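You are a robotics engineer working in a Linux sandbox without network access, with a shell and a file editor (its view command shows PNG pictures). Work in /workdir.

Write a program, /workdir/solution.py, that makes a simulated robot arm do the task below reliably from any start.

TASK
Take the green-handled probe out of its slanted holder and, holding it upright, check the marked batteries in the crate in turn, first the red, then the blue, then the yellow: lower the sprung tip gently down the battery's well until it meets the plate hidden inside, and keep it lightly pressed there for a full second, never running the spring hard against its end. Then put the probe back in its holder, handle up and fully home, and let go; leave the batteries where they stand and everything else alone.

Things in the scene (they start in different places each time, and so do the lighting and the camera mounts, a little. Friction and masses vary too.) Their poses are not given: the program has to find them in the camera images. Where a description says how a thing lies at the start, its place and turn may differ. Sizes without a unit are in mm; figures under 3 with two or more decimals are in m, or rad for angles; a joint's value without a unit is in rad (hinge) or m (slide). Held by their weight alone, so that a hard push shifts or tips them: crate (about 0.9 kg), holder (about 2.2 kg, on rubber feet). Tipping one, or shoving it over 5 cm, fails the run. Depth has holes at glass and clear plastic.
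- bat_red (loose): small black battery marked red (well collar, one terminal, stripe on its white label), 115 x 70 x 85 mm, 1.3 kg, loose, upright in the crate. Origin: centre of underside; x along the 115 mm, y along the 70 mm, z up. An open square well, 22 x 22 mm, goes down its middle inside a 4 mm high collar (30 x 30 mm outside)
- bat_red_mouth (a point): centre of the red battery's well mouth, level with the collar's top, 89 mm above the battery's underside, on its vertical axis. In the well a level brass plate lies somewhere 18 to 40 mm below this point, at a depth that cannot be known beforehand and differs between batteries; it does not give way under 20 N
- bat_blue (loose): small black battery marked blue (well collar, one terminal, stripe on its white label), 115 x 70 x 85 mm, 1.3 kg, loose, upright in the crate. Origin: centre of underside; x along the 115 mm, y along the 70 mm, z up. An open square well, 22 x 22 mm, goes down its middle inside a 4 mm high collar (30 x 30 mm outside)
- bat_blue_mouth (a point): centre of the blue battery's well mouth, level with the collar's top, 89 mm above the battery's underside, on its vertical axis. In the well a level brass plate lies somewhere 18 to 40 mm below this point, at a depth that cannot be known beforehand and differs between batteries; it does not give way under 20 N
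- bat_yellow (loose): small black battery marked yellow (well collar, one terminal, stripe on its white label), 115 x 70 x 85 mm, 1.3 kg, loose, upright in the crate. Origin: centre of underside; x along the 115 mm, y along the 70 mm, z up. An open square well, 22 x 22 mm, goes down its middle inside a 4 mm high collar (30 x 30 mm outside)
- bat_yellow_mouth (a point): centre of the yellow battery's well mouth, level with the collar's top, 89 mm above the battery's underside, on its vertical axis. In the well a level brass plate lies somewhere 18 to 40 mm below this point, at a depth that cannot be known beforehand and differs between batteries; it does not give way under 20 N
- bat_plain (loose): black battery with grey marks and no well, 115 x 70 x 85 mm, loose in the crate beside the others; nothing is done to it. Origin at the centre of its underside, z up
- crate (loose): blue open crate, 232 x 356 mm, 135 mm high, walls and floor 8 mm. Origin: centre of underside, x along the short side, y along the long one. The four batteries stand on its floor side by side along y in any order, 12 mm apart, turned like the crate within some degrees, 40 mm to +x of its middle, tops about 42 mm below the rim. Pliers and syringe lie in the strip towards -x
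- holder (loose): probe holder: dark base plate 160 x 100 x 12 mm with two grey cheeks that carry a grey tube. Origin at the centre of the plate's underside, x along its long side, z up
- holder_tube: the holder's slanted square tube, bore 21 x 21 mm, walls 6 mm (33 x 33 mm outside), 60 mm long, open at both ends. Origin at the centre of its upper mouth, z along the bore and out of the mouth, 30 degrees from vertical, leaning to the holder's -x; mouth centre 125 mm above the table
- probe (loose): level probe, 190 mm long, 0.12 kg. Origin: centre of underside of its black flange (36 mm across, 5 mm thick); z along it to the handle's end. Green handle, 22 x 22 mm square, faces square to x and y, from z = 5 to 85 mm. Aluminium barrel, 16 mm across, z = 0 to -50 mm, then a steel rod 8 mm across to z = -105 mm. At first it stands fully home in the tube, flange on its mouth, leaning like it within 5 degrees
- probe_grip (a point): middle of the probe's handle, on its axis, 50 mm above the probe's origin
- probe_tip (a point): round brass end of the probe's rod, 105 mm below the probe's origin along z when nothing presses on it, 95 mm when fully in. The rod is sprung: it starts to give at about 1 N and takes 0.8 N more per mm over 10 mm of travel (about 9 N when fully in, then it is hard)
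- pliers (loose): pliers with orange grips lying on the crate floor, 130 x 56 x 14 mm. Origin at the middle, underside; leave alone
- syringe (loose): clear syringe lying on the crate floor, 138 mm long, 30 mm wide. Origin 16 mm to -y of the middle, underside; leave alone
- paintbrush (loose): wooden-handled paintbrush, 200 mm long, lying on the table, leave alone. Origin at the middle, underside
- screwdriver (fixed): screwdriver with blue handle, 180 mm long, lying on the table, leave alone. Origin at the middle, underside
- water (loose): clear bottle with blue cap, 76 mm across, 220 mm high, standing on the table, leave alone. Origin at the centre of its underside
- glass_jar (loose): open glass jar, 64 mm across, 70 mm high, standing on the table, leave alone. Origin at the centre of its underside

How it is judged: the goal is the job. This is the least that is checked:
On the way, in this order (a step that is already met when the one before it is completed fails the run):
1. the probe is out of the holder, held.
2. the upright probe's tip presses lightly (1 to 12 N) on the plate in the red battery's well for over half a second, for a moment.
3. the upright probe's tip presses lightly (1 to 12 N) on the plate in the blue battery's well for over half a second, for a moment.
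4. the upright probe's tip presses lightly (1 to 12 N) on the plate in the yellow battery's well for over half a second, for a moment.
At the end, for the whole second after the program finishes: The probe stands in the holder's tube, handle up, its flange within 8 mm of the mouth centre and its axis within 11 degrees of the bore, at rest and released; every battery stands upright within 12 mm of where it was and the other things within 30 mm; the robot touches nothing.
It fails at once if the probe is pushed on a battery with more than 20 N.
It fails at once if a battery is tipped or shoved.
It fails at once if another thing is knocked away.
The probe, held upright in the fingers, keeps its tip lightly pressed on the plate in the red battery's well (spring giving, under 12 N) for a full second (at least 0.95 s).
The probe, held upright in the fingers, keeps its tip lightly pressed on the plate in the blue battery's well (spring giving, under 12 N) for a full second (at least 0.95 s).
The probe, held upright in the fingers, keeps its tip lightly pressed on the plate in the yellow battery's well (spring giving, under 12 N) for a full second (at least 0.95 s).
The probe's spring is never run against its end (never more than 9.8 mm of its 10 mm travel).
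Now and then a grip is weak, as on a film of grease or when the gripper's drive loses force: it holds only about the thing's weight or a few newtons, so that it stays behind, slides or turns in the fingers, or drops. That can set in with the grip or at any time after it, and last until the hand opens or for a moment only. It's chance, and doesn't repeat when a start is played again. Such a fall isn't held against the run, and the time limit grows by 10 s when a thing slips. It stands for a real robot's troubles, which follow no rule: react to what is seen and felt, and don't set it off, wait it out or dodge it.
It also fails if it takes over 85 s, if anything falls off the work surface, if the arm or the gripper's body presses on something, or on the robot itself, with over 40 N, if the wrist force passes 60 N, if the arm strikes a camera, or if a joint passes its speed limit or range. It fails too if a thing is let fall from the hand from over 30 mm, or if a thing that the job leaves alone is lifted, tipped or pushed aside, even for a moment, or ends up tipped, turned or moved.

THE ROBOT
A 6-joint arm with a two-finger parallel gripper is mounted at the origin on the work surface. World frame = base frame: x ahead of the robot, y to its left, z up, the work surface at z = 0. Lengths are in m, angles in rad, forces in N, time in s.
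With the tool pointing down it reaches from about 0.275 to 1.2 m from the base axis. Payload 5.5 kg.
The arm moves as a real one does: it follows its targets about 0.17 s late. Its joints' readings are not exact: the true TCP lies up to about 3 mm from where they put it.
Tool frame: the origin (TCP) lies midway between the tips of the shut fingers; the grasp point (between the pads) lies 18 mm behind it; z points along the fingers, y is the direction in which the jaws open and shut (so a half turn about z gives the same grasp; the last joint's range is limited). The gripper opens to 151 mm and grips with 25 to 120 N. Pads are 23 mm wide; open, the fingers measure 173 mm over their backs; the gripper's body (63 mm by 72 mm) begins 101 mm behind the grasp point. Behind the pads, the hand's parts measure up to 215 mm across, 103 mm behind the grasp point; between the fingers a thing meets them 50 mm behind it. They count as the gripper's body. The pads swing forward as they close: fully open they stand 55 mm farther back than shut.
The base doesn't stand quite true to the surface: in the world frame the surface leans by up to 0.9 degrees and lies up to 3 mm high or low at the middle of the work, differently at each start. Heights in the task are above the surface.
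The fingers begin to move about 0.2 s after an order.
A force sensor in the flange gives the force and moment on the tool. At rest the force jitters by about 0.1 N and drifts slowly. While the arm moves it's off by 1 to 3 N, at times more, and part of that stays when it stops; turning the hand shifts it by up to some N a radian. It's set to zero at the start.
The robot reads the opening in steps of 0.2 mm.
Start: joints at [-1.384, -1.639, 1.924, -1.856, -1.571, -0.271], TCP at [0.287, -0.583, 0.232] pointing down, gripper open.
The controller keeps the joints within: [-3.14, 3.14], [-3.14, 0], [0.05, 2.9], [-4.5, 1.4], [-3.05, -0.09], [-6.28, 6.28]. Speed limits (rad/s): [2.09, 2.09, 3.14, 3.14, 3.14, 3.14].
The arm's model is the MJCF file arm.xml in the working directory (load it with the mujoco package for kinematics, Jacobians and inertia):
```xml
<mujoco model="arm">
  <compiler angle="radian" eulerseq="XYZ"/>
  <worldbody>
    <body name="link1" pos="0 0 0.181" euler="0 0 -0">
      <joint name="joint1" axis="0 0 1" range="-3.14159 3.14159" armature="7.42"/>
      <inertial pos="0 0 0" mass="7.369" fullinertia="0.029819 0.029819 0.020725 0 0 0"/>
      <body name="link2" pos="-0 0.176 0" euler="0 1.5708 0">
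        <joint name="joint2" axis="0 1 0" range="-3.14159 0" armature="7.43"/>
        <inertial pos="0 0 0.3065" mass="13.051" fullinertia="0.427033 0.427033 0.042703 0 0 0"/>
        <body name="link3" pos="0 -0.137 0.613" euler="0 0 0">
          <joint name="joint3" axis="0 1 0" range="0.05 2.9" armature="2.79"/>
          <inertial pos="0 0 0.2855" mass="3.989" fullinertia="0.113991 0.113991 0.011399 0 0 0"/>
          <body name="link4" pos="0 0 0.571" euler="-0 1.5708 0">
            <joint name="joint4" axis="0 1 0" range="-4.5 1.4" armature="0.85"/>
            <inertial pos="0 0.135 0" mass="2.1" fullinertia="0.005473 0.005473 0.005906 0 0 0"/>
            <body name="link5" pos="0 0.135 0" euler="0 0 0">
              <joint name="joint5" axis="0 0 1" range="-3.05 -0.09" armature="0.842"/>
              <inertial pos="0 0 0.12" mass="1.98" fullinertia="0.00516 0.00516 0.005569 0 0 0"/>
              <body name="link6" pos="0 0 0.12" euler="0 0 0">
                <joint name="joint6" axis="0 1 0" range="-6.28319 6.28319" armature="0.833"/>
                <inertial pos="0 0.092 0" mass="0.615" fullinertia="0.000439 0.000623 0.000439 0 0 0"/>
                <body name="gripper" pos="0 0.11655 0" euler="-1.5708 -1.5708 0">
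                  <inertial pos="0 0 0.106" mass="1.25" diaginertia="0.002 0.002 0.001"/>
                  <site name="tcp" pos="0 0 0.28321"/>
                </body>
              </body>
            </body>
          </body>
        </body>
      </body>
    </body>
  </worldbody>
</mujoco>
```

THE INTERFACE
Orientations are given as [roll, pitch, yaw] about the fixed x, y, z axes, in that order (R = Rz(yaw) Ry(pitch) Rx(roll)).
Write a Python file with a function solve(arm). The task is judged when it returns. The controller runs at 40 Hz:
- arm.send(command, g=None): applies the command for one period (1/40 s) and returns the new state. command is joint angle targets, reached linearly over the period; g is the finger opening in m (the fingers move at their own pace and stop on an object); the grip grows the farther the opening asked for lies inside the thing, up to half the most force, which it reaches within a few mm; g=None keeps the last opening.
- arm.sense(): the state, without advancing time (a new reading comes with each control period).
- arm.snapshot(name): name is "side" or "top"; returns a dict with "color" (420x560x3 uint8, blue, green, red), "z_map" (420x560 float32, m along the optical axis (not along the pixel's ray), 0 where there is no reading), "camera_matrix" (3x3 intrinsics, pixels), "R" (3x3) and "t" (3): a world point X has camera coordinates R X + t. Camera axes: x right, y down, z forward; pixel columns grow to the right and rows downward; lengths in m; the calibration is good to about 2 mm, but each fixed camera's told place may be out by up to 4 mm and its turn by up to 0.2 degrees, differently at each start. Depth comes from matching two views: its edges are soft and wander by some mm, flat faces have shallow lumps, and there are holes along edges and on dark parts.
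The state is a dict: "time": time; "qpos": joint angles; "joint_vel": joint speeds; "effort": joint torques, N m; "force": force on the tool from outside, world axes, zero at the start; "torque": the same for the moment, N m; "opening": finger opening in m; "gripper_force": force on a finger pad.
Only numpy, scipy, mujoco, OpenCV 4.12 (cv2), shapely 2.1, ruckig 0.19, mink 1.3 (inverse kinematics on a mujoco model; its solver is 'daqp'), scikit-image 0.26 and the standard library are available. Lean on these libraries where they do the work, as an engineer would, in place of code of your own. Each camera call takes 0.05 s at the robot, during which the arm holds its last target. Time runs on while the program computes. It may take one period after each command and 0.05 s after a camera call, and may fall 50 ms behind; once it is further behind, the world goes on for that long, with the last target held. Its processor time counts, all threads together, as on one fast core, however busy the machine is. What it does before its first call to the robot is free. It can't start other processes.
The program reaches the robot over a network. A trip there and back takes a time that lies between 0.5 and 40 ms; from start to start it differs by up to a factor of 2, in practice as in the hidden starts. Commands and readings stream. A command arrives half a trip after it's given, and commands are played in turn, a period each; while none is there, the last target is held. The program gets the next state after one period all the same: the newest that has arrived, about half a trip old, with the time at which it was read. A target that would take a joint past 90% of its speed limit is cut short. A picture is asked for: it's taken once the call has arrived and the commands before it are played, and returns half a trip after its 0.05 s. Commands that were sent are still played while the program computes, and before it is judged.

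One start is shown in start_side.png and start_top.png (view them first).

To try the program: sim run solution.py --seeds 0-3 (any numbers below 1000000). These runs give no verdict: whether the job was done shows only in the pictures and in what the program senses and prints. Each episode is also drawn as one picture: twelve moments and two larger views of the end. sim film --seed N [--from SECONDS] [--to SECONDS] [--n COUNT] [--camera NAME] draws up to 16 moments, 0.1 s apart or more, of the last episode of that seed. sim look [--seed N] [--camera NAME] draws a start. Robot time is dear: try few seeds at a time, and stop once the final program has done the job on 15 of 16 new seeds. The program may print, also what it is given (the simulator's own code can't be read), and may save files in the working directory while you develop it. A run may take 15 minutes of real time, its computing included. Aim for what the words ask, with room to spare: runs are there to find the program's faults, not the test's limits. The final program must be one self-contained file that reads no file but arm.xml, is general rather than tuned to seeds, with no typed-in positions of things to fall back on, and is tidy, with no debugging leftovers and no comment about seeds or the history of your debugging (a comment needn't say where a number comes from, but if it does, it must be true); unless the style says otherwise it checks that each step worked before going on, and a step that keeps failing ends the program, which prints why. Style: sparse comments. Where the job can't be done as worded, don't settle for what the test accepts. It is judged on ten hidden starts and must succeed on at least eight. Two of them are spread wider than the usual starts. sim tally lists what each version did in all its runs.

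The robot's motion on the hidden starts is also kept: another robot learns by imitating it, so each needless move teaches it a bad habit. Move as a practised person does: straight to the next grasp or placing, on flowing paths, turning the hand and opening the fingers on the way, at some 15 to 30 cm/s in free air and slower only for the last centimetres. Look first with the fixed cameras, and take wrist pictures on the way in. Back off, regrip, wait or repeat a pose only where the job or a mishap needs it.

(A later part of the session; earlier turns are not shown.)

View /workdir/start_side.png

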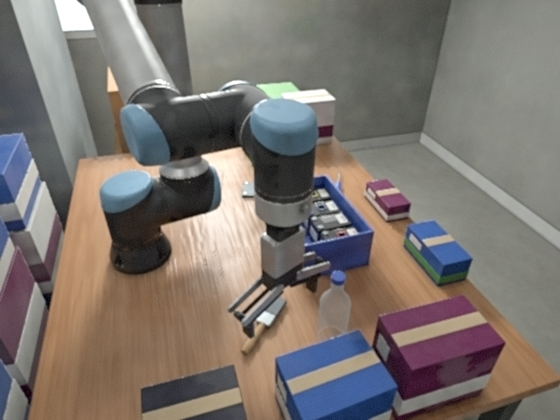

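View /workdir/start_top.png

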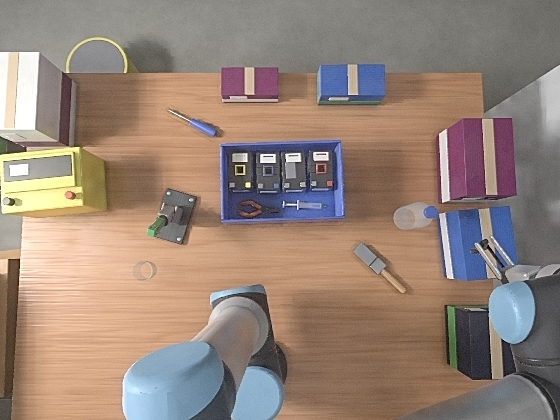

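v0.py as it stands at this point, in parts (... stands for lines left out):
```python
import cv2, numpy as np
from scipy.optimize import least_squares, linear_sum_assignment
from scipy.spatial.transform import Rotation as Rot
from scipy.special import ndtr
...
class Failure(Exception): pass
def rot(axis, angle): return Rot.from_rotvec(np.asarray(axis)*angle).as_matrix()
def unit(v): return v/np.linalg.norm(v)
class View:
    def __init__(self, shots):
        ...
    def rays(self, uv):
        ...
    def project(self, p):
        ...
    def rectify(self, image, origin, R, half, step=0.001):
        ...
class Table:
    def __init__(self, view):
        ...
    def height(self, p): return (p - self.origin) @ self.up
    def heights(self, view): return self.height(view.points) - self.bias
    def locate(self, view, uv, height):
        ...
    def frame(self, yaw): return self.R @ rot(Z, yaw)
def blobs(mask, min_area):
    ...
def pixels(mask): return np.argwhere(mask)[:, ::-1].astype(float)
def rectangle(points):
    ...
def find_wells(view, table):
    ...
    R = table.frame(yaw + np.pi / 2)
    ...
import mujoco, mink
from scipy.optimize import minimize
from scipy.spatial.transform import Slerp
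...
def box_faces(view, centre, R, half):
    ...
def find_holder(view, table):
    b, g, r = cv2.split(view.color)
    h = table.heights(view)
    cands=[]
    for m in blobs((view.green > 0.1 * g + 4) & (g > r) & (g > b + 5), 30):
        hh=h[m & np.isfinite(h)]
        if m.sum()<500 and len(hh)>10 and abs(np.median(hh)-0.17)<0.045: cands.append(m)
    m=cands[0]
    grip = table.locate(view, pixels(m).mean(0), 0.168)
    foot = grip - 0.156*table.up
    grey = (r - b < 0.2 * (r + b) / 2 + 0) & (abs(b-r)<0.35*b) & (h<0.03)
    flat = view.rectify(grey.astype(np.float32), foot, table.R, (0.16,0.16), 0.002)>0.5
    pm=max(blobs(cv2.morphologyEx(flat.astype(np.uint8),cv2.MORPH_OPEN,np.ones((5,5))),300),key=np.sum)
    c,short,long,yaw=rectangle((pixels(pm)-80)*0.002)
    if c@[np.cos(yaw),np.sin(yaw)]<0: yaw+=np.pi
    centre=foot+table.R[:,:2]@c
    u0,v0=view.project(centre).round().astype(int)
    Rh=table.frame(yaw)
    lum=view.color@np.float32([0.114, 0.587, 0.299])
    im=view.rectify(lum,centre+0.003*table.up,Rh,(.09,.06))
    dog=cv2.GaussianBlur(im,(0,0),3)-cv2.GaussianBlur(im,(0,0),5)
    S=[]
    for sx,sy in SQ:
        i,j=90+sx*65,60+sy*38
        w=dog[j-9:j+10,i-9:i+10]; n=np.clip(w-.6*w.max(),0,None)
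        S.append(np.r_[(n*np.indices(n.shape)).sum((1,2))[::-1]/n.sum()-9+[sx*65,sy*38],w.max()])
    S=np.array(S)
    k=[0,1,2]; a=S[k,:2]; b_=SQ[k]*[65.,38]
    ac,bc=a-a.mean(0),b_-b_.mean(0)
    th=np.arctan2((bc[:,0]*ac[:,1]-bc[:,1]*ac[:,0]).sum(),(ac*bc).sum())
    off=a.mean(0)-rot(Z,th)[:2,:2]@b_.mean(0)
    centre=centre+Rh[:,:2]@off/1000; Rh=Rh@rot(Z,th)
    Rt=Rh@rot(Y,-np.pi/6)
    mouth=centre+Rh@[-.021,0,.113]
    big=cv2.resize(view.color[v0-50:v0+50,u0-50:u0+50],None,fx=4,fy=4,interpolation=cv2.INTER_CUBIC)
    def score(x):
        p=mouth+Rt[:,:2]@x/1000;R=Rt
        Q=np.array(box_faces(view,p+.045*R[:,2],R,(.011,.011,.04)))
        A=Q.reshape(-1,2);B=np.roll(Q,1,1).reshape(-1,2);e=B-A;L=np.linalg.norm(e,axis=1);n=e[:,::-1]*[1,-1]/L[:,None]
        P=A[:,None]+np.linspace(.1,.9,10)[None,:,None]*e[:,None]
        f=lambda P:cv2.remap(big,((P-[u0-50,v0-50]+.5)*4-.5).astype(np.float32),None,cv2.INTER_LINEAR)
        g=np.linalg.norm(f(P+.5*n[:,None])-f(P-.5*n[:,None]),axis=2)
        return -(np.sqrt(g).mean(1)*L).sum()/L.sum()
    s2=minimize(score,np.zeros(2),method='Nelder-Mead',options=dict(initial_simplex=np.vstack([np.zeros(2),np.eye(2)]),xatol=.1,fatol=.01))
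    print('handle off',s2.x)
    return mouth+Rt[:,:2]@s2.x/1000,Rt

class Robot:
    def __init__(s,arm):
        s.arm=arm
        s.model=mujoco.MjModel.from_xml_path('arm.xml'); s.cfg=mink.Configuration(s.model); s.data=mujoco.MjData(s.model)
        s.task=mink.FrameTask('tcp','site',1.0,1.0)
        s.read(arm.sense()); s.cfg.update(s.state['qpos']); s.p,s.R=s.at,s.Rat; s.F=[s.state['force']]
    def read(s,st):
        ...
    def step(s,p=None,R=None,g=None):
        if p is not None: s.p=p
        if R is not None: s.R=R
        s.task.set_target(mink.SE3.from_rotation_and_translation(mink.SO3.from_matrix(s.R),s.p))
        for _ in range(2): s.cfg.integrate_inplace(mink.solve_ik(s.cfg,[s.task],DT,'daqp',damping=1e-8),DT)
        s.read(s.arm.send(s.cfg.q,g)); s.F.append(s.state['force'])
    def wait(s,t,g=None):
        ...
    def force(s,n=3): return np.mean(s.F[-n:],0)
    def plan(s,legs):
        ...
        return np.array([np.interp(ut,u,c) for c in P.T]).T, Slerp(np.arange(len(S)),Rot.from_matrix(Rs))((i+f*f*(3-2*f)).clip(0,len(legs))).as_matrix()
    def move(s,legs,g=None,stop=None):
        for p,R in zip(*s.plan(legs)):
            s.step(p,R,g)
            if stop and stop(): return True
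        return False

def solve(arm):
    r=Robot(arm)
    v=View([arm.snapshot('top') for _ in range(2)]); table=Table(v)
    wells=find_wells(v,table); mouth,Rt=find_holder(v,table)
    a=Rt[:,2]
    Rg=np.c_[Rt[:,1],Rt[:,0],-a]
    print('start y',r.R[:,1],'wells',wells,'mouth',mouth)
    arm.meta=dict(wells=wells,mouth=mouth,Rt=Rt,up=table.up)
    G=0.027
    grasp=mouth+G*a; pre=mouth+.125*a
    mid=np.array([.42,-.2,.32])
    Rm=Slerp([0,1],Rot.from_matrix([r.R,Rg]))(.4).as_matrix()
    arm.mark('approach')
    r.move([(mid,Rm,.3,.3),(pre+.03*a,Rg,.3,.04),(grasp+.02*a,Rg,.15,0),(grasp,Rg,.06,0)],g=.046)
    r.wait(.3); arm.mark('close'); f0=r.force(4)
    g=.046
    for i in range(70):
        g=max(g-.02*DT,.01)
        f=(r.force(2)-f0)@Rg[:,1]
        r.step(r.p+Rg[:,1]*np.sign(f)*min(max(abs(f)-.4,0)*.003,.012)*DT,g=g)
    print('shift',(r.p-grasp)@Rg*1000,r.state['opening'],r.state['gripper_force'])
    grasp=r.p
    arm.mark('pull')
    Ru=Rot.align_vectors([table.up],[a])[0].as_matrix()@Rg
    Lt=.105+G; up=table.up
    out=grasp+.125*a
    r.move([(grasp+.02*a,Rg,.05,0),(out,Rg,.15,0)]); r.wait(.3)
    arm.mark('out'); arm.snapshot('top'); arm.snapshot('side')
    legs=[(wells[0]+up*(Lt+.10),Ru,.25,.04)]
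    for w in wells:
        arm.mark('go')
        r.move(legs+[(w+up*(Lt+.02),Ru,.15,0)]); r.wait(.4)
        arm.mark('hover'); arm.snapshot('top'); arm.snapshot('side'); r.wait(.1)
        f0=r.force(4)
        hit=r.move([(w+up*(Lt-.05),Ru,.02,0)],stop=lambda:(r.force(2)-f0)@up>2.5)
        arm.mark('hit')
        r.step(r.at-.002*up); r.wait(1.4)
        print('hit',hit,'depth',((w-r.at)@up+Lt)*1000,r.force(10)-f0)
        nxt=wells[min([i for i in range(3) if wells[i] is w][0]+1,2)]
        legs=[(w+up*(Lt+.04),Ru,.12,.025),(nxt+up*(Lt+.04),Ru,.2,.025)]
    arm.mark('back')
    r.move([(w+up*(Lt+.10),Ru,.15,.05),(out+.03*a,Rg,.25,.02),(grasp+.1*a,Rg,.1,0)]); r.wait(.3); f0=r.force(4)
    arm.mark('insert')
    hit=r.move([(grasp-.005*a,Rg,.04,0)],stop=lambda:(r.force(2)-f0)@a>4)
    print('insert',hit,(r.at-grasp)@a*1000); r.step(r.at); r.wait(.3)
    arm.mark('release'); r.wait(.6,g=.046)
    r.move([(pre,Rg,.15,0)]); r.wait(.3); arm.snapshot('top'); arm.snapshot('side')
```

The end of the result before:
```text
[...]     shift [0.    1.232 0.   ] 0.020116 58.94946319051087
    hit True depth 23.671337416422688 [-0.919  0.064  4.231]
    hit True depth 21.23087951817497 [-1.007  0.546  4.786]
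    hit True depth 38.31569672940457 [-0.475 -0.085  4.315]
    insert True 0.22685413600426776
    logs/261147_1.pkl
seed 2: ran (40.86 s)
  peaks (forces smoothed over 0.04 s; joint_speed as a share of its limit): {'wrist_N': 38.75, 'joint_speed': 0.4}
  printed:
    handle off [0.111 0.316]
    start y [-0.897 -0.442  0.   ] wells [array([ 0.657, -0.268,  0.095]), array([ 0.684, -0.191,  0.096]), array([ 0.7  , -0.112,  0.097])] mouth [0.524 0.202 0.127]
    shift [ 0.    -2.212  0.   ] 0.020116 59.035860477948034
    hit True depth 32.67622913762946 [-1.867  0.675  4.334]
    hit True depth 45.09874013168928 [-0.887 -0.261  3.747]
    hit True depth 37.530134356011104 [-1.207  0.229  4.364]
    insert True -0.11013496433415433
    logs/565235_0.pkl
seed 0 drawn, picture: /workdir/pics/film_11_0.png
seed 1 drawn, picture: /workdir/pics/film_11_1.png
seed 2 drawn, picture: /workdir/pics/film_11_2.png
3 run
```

```bash
cd /workdir; python -c "import matplotlib; print(matplotlib.__version__)"; cat > plot.py <<'E'
import pickle,sys,numpy as np,cv2,mujoco
m=mujoco.MjModel.from_xml_path('arm.xml');d=mujoco.MjData(m)
def fk(q):
    d.qpos[:]=q;mujoco.mj_kinematics(m,d);return d.site_xpos[0].copy(),d.site_xmat[0].reshape(3,3).copy()
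def load(fn):
    L=pickle.load(open(fn,'rb'));g=L['log']
    L['T']=np.array([s['time'] for _,_,s in g])
    for k in('force','torque','opening','gripper_force','qpos','joint_vel'):L[k]=np.array([s[k] for _,_,s in g])
    L['P']=np.array([fk(q)[0] for q in L['qpos']]);L['R']=np.array([fk(q)[1] for q in L['qpos']]);L['C']=np.array([fk(c)[0] for c,_,_ in g]);return L
def panel(T,Y,name,marks,lim=None,W=1700,H=250):
    im=np.full((H,W,3),255,np.uint8);Y=Y.reshape(len(T),-1);lo,hi=lim or (Y.min(),Y.max()+1e-6)
    fx=lambda t:(t-T[0])/(T[-1]-T[0])*(W-60)+55;fy=lambda y:H-12-(y-lo)/(hi-lo)*(H-24)
    st=10**np.floor(np.log10((hi-lo)/2.5));st*=1 if (hi-lo)/st<10 else 2 if (hi-lo)/st<16 else 5
    for y in np.arange(np.ceil(lo/st)*st,hi,st):cv2.line(im,(55,int(fy(y))),(W,int(fy(y))),(225,)*3);cv2.putText(im,'%.3g'%round(y,6),(2,int(fy(y))+4),0,.4,(0,0,0))
    for t in range(int(T[0])+1,int(T[-1])+1):cv2.line(im,(int(fx(t)),0),(int(fx(t)),H),(235,)*3);cv2.putText(im,str(t),(int(fx(t)),H-2),0,.35,(0,0,0))
    for n,t in marks:cv2.line(im,(int(fx(t)),0),(int(fx(t)),H),(200,150,200));cv2.putText(im,n,(int(fx(t)),24),0,.4,(120,0,120))
    for y,c in zip(Y.T,[(0,0,255),(0,160,0),(255,0,0),(0,0,0)]):cv2.polylines(im,[np.c_[fx(T),fy(y)].astype(np.int32)],False,c,1,cv2.LINE_AA)
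    cv2.putText(im,name,(60,12),0,.5,(0,0,0));return im
if __name__=='__main__':
    L=load(sys.argv[1]);a,b=(map(float,sys.argv[2:4]) if len(sys.argv)>2 else (0,999));k=(L['T']>a)&(L['T']<b);T=L['T'][k];M=L['marks']
    Ft=np.einsum('nij,ni->nj',L['R'],L['force']);Mt=np.einsum('nij,ni->nj',L['R'],L['torque'])
    V=np.linalg.norm(np.gradient(L['P'],axis=0),axis=1)/np.gradient(L['T']).clip(.01)
    cv2.imwrite('a.png',np.vstack([panel(T,L['force'][k],'F world',M,(-8,8),H=380),panel(T,Ft[k],'F tool',M),panel(T,Mt[k].clip(-2,2),'M tool',M),panel(T,np.c_[L['opening']*1e3,L['gripper_force']][k].clip(0,70),'open,gf',M,H=180),panel(T,np.c_[L['P'][:,2],L['C'][:,2],V][k],'z,zc,v',M)]))
E
python plot.py logs/261147_1.pkl
```

View /workdir/a.png

View /workdir/pics/film_11_1.png

```text
Traceback (most recent call last):
  File "<string>", line 1, in <module>
    import matplotlib; print(matplotlib.__version__)
    ^^^^^^^^^^^^^^^^^
ModuleNotFoundError: No module named 'matplotlib'
```

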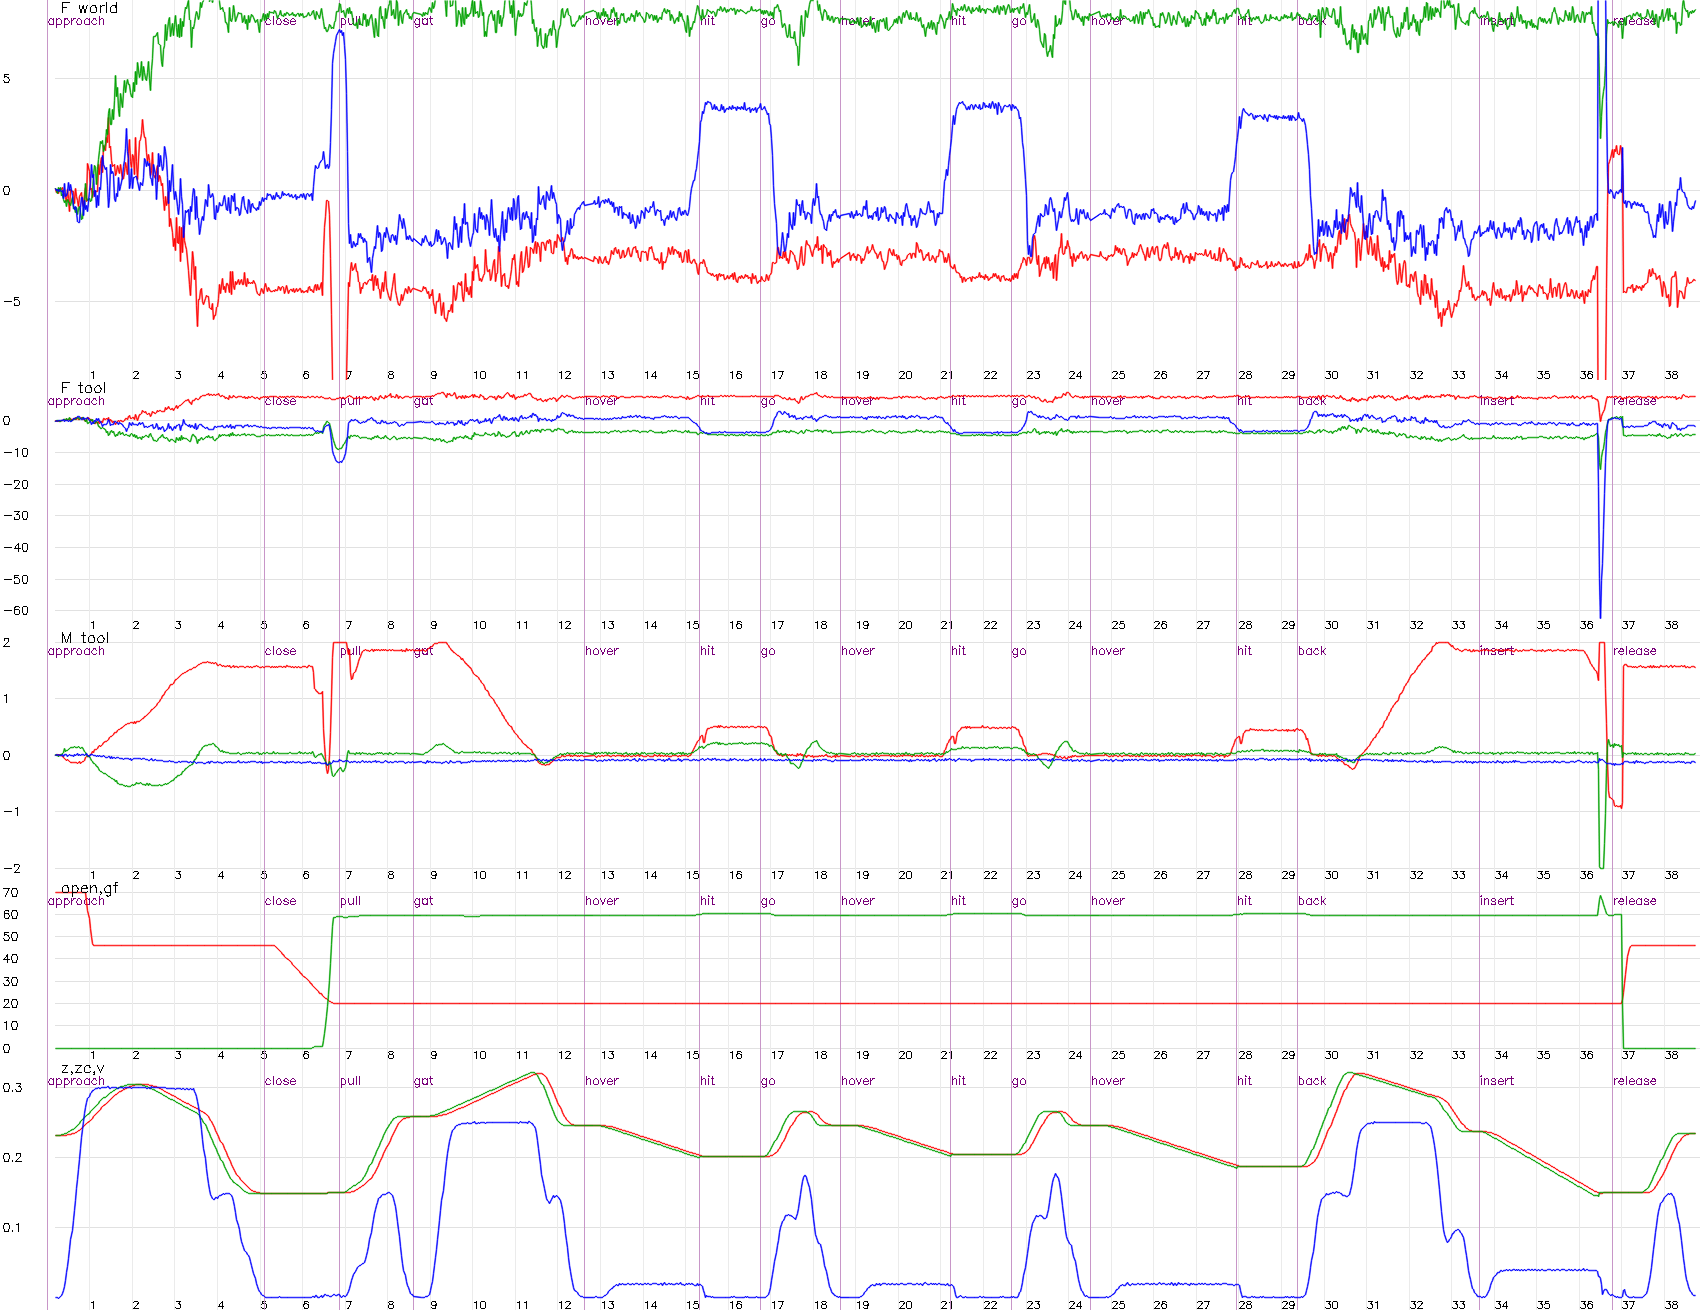

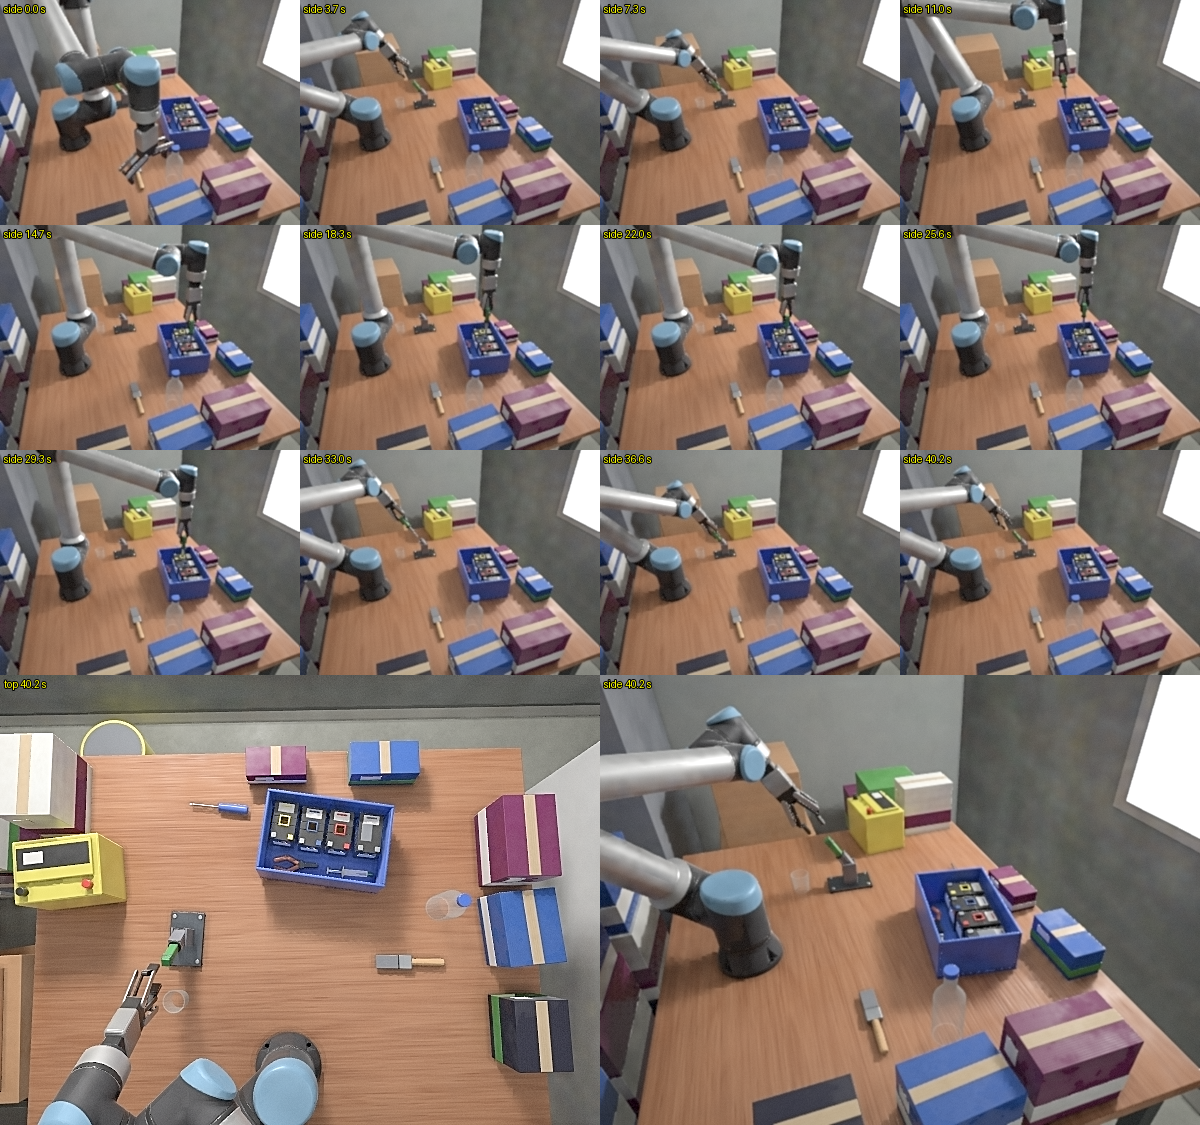

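```bash
cd /workdir; cat > shots.py <<'E'
from plot import *
rows=[]
for fn in sys.argv[1:]:
    L=load(fn)
    for cam in('top','side'):
        row=[]
        for n,i,s in L['shots']:
            if n!=cam or i==0: continue
            p,R=L['P'][i-1],L['R'][i-1]
            pr=lambda x:(lambda c:c[:2]/c[2])(s['camera_matrix']@(s['R']@x+s['t']))
            c=pr(p+.05*R[:,2]).round().astype(int)
            im=cv2.resize(cv2.getRectSubPix(s['color'],(71,71),(float(c[0]),float(c[1]))),None,fx=4,fy=4,interpolation=cv2.INTER_CUBIC)
            for l in(.027,.132): cv2.circle(im,tuple(((pr(p+l*R[:,2])-c+35.5)*4-.5).round().astype(int).tolist()),2,(255,0,255),-1)
            row.append(im)
        row=(row+[row[0]*0]*6)[:6]
        rows.append(np.hstack(row))
cv2.imwrite('b.png',np.vstack(rows))
E
python shots.py logs/*; python plot.py logs/455327_2.pkl 4 9
```

View /workdir/b.png

View /workdir/a.png

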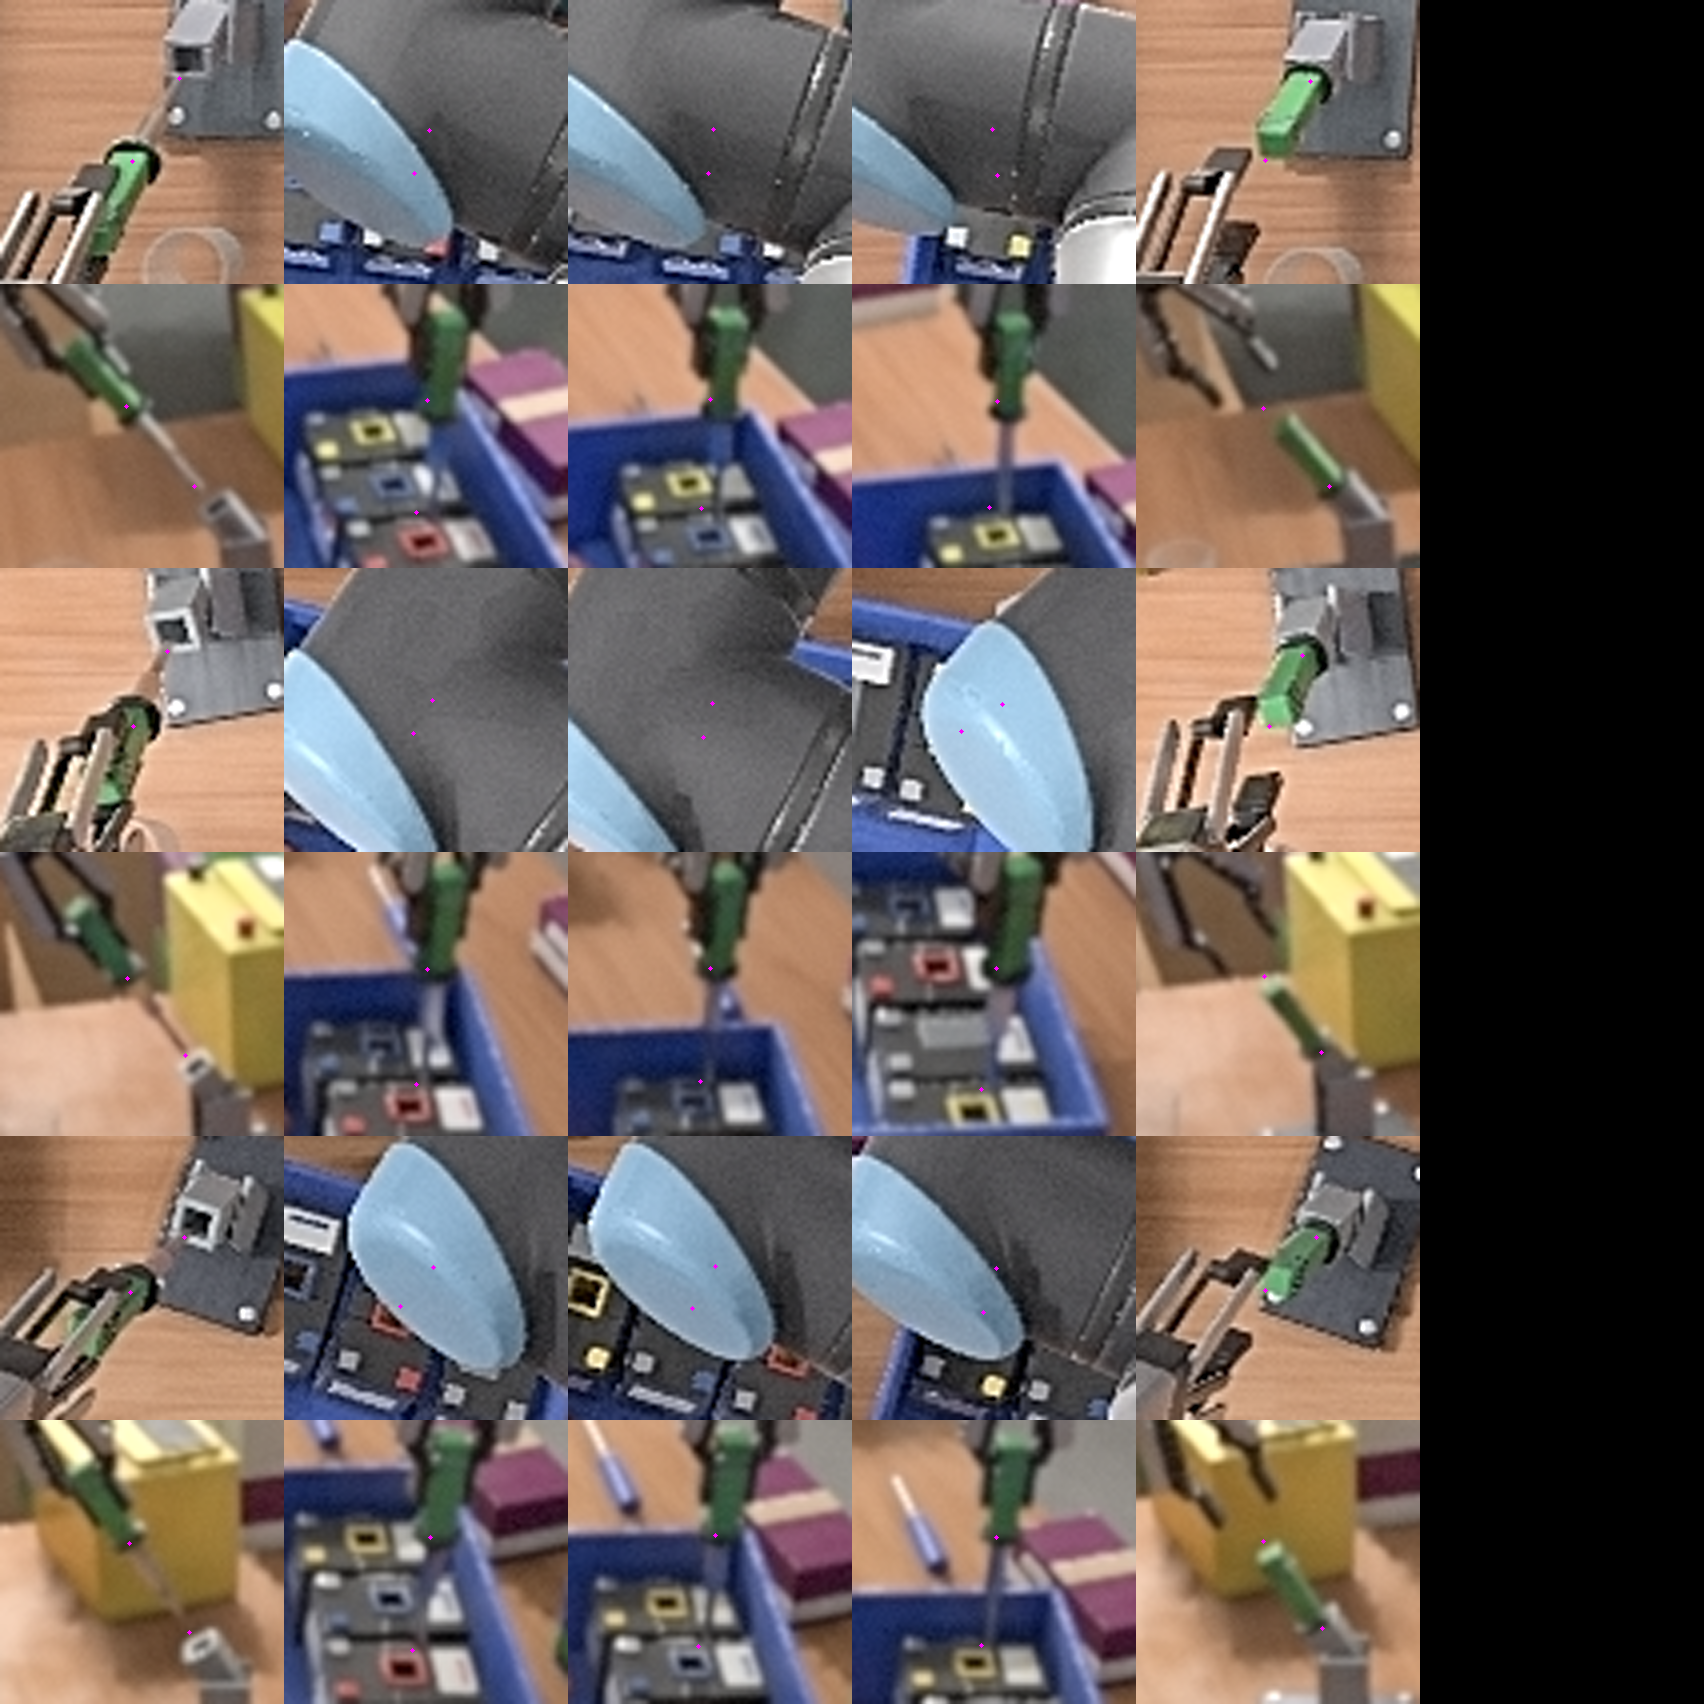

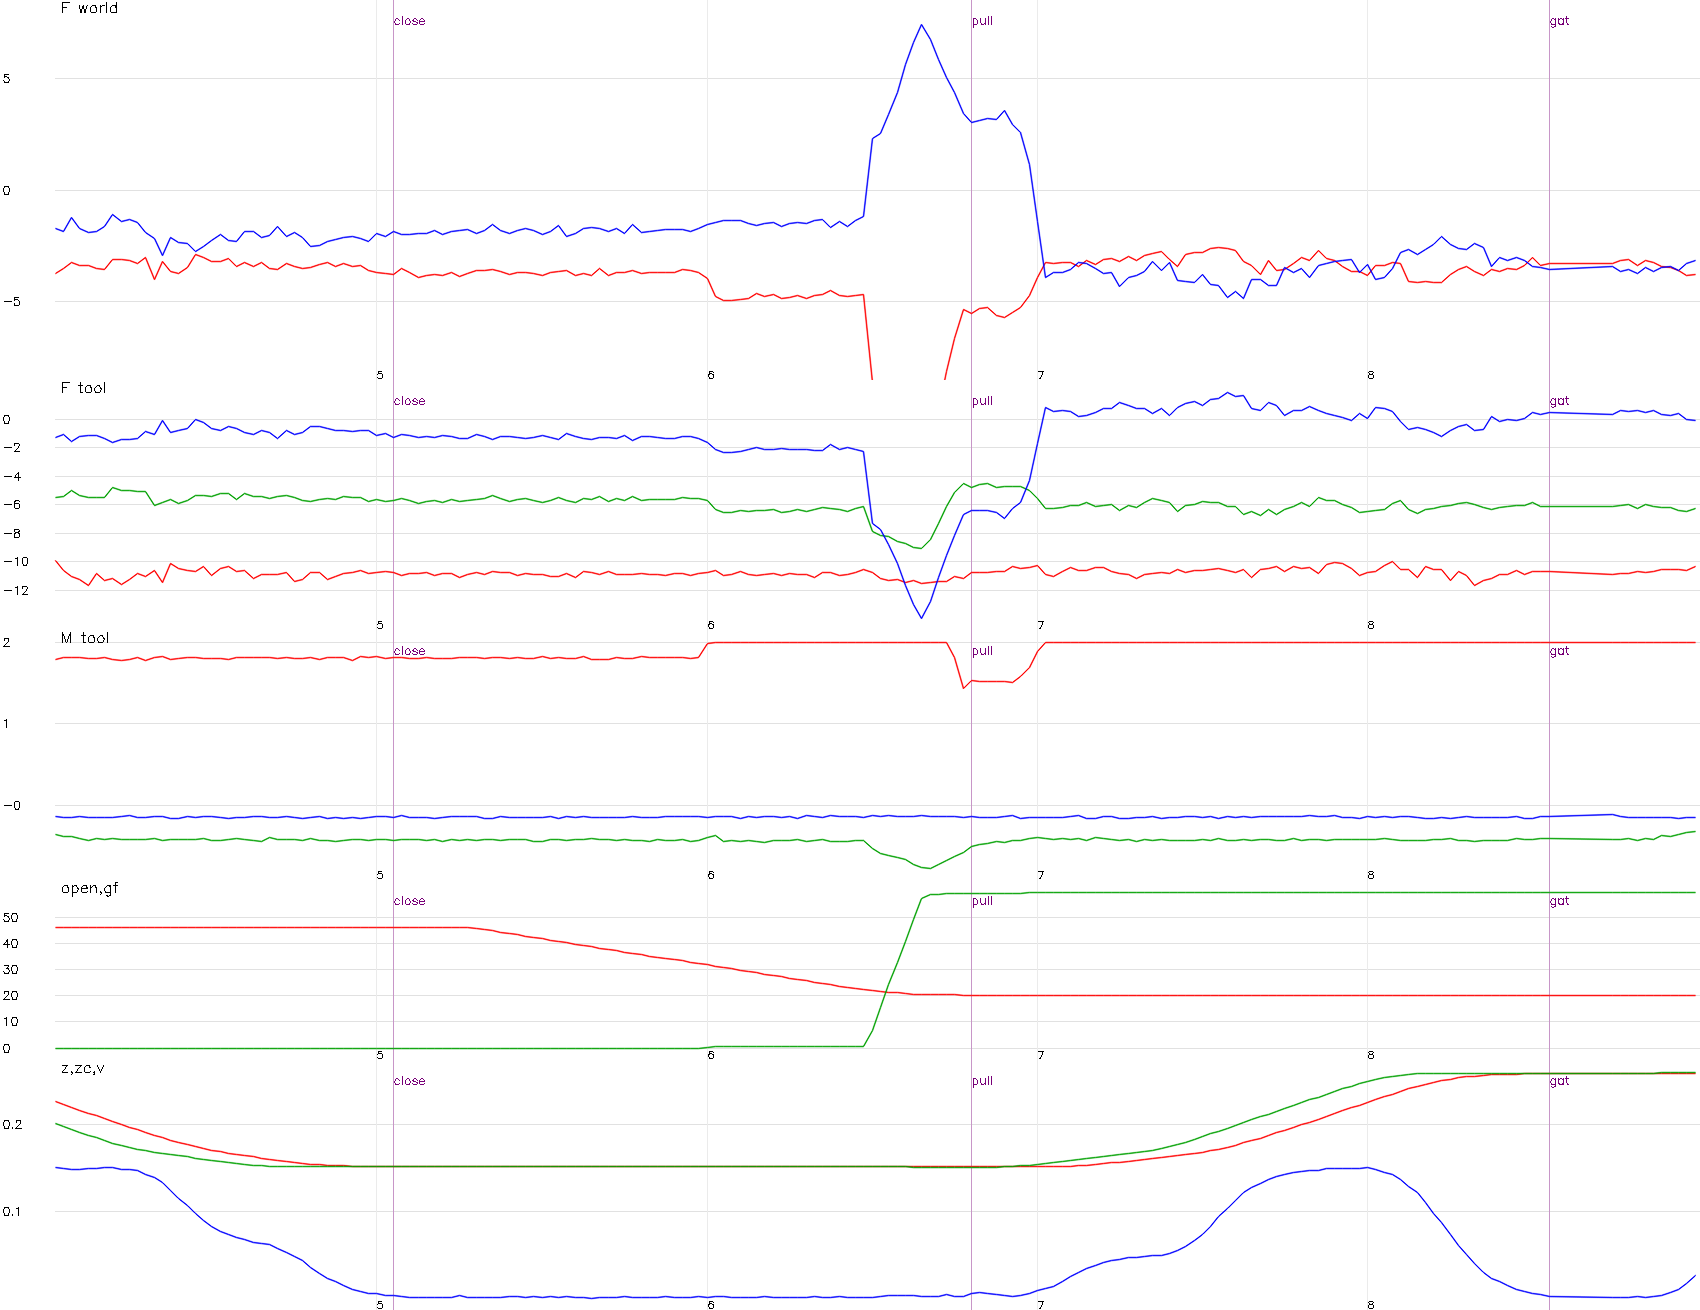

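```bash
cd /workdir; python - <<'E'
s=open('v0.py').read()
s=s.replace("return mouth+Rt[:,:2]@s2.x/1000,Rt","return mouth+Rt[:,:2]@s2.x/1000,Rt,s2.x/1000")
s=s.replace("s.F=[s.state['force']]","s.F=[s.state['force']]; s.M=[s.state['torque']]").replace("s.F.append(s.state['force'])","s.F.append(s.state['force']); s.M.append(s.state['torque'])")
s=s[:s.index("def solve")]+'''
def solve(arm):
    r=Robot(arm)
    v=View([arm.snapshot('top') for _ in range(2)]); table=Table(v)
    wells=find_wells(v,table); mouth,Rt,off=find_holder(v,table)
    a=Rt[:,2]; up=table.up
    Rg=np.c_[-Rt[:,1],-Rt[:,0],-a]
    arm.meta=dict(wells=wells,mouth=mouth,Rt=Rt,up=table.up)
    G=0.027
    grasp=mouth+G*a; pre=mouth+.125*a
    mid=np.array([.42,-.2,.32])
    Rm=Slerp([0,1],Rot.from_matrix([r.R,Rg]))(.4).as_matrix()
    arm.mark('approach')
    r.move([(mid,Rm,.3,.3),(pre+.03*a,Rg,.3,.04),(grasp+.02*a,Rg,.15,0),(grasp,Rg,.08,0)],g=.044)
    r.wait(.15); arm.mark('close'); m0=np.mean(r.M[-4:],0)
    g=.044; touch=None
    for i in range(70):
        g=max(g-.025*DT,.01)
        r.step(g=g)
        m=(r.M[-1]-m0)@Rg[:,0]
        if abs(m)>.08 or r.state['opening']<.0225: break
    d=-np.sign(m)*max(r.state['opening']-.022,0)/2
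    print('touch',m,r.state['opening'],'shift',d*1000)
    shift=Rg[:,1]*d
    for i in range(22):
        g=max(g-.025*DT,.01)
        r.step(grasp+shift*min((i+1)/4,1),g=g if i<12 else .01)
    print(r.state['opening'],r.state['gripper_force'])
    grasp=r.p; shift=shift-up*(shift@up); shift*=1/.75*.85
    arm.mark('pull')
    Ru=Rot.align_vectors([table.up],[a])[0].as_matrix()@Rg
    Lt=.105+G
    home=grasp-Rt[:,:2]@np.clip(off,-.0025,.0025)*[1,1,1]*.7
    out=home+.125*a
    r.move([(home+.02*a,Rg,.08,0),(out,Rg,.15,0)]); r.wait(.2)
    arm.mark('out'); arm.snapshot('top'); arm.snapshot('side')
    wells=[w+shift for w in wells]
    legs=[(wells[0]+up*(Lt+.10),Ru,.28,.04)]
    for k,w in enumerate(wells):
        arm.mark('go')
        r.move(legs+[(w+up*(Lt+.02),Ru,.15,0)]); r.wait(.25)
        arm.mark('hover'); arm.snapshot('side')
        if r.state['opening']<.017: print('LOST'); arm.snapshot('top'); return
        f0=r.force(4)
        hit=r.move([(w+up*(Lt-.06),Ru,.024,0)],stop=lambda:(r.force(2)-f0)@up>2.2)
        arm.mark('hit')
        r.step(r.at-.002*up); r.wait(1.3)
        print('hit',hit,'depth',((w-r.at)@up+Lt)*1000,r.force(10)-f0,r.state['gripper_force'])
        nxt=wells[min(k+1,2)]
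        legs=[(w+up*(Lt+.04),Ru,.12,.025),(nxt+up*(Lt+.04),Ru,.2,.025)]
    arm.mark('back')
    r.move([(w+up*(Lt+.10),Ru,.15,.05),(out+.03*a,Rg,.28,.02),(out,Rg,.1,0)]); r.wait(.25); f0=r.force(4)
    arm.snapshot('top'); arm.snapshot('side')
    if r.state['opening']<.017: print('LOST'); return
    arm.mark('insert')
    hit=r.move([(home+.054*a,Rg,.06,0),(home+.047*a,Rg,.015,0),(home+.003*a,Rg,.05,0),(home-.02*a,Rg,.008,0)],stop=lambda:(r.force(2)-f0)@a>3)
    print('insert',hit,(r.at-grasp)@a*1000); r.step(r.at); r.wait(.1)
    arm.mark('release'); r.wait(.4,g=.046)
    r.move([(pre,Rg,.15,0)]); r.wait(.2); arm.snapshot('top'); arm.snapshot('side')
'''
open('v0.py','w').write(s)
E
cat v0.py harness.txt > dev.py; sim run dev.py --seeds 3-10
```

```text
seed 3: ran (36.59 s)
  peaks (forces smoothed over 0.04 s; joint_speed as a share of its limit): {'wrist_N': 26.41, 'joint_speed': 0.65}
  printed:
    handle off [-0.596  0.504]
    touch -0.30432619313190096 0.026695999999999998 shift 2.3479999999999994
    0.020304 59.06842589378357
    hit True depth 40.97972466383318 [-0.799  0.568  3.36 ] 60.13407111167908
    hit True depth 27.79788657705606 [-0.416  0.402  3.876] 60.189106464385986
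    hit True depth 34.319293613550556 [-0.941  0.132  3.871] 60.19970655441284
    insert True 0.34316098468588546
    logs/304970_3.pkl
seed 4: ran (35.83 s)
  peaks (forces smoothed over 0.04 s; joint_speed as a share of its limit): {'wrist_N': 23.14, 'joint_speed': 0.69}
  printed:
    handle off [-1.027  0.363]
    touch 0.33688023862232175 0.023875999999999998 shift -0.9379999999999996
    0.020304 58.70054304599762
    hit True depth 37.72539852094399 [-0.596  0.291  3.563] 60.160850600314006
    hit True depth 26.340770819956212 [-0.395  0.689  4.145] 60.27950252359915
    hit True depth 28.13945083671353 [-1.072  0.003  3.596] 60.24376964121984
    insert True 0.40662957573174835
    logs/340679_6.pkl
seed 5: ran (37.53 s)
  peaks (forces smoothed over 0.04 s; joint_speed as a share of its limit): {'wrist_N': 20.04, 'joint_speed': 0.86}
  printed:
    handle off [-1.283  0.527]
    touch -0.35365539389384254 0.023687999999999997 shift 0.8439999999999993
    0.020304 59.006080627441406
    hit True depth 30.03295655855824 [-0.776 -0.048  3.829] 60.21456778049469
    hit True depth 41.55227414384193 [-0.717  0.132  3.943] 60.20156264305115
    hit True depth 33.11320990497381 [-0.63   0.304  3.914] 60.223156213760376
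    insert True 0.3134364795064778
    logs/393124_4.pkl
seed 6: ran (35.68 s)
  peaks (forces smoothed over 0.04 s; joint_speed as a share of its limit): {'wrist_N': 22.82, 'joint_speed': 0.58}
  printed:
    handle off [-0.843  0.431]
    touch 0.08768529355507751 0.025004 shift -1.5019999999999998
    0.020304 58.465787172317505
    hit True depth 23.30190912717113 [-0.276  0.134  3.145] 60.20187020301819
    hit True depth 26.34366368697677 [-0.92   0.351  4.159] 60.201841592788696
    hit True depth 38.90488478191316 [-0.407  0.154  4.382] 60.304484367370605
    insert True 0.43012737208611435
    logs/557581_5.pkl
seed 7: ran (34.9 s)
  peaks (forces smoothed over 0.04 s; joint_speed as a share of its limit): {'wrist_N': 28.38, 'joint_speed': 0.56}
  printed:
    handle off [-0.72  -0.737]
    touch -0.6273260459548453 0.021995999999999998 shift 0.0
    0.020304 58.39183330535889
    hit True depth 26.93404432779431 [-0.625  0.118  3.87 ] 60.1714164018631
    hit True depth 23.869561910575072 [-0.812  0.004  4.126] 60.26931166648865
    hit True depth 38.8438060192941 [-1.069  0.389  4.105] 60.31691372394562
    insert True 0.4121721799487552
    logs/361041_7.pkl
seed 8: ran (34.45 s)
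  peaks (forces smoothed over 0.04 s; joint_speed as a share of its limit): {'wrist_N': 5.66, 'joint_speed': 0.61}
  printed:
    handle off [-0.773  2.834]
    touch -0.32403696630320955 0.028575999999999997 shift 3.2879999999999994
    0.020304 59.30629849433899
    hit True depth 25.62710339414763 [-0.179 -0.669  3.464] 49.531534910202026
    hit True depth 35.164228894402214 [-0.221  0.1    3.872] 49.647096991539
    hit True depth 22.511788791639397 [-0.591 -0.056  3.598] 49.59017336368561
    insert True 0.13725846993382454
    logs/674553_9.pkl
seed 9: ran (36.13 s)
  peaks (forces smoothed over 0.04 s; joint_speed as a share of its limit): {'wrist_N': 20.39, 'joint_speed': 0.5}
  printed:
    handle off [-0.94  -0.578]
    touch -0.09831898259313643 0.039104 shift 8.552000000000001
    0.023312 0.0
    hit True depth 42.17930902484612 [-0.436 -0.279  4.021] 60.25660157203674
    hit True depth 29.60232663142859 [-0.299  0.043  4.455] 60.264869928359985
    hit True depth 40.380413816698436 [-0.572  0.367  4.267] 60.24070501327515
    insert True 0.2857332973919547
    logs/293264_8.pkl
seed 10: ran (37.44 s)
  peaks (forces smoothed over 0.04 s; joint_speed as a share of its limit): {'wrist_N': 27.61, 'joint_speed': 0.47}
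  printed:
    handle off [-0.102 -0.691]
    touch -0.38784047933295346 0.029328 shift 3.6640000000000006
    0.020304 59.077101945877075
    hit True depth 38.51748386737845 [-0.643  0.013  3.849] 60.23419797420502
    hit True depth 37.35651189664291 [-0.943 -0.161  3.612] 60.24524509906769
    hit True depth 30.10615749545266 [-0.345  0.034  3.906] 60.31951189041138
    insert True 0.3692182332663186
    logs/638432_10.pkl
seed 3 drawn, picture: /workdir/pics/film_19_3.png
seed 4 drawn, picture: /workdir/pics/film_19_4.png
seed 5 drawn, picture: /workdir/pics/film_19_5.png
seed 6 drawn, picture: /workdir/pics/film_19_6.png
seed 7 drawn, picture: /workdir/pics/film_19_7.png
seed 8 drawn, picture: /workdir/pics/film_19_8.png
seed 9 drawn, picture: /workdir/pics/film_19_9.png
seed 10 drawn, picture: /workdir/pics/film_19_10.png
8 run
```

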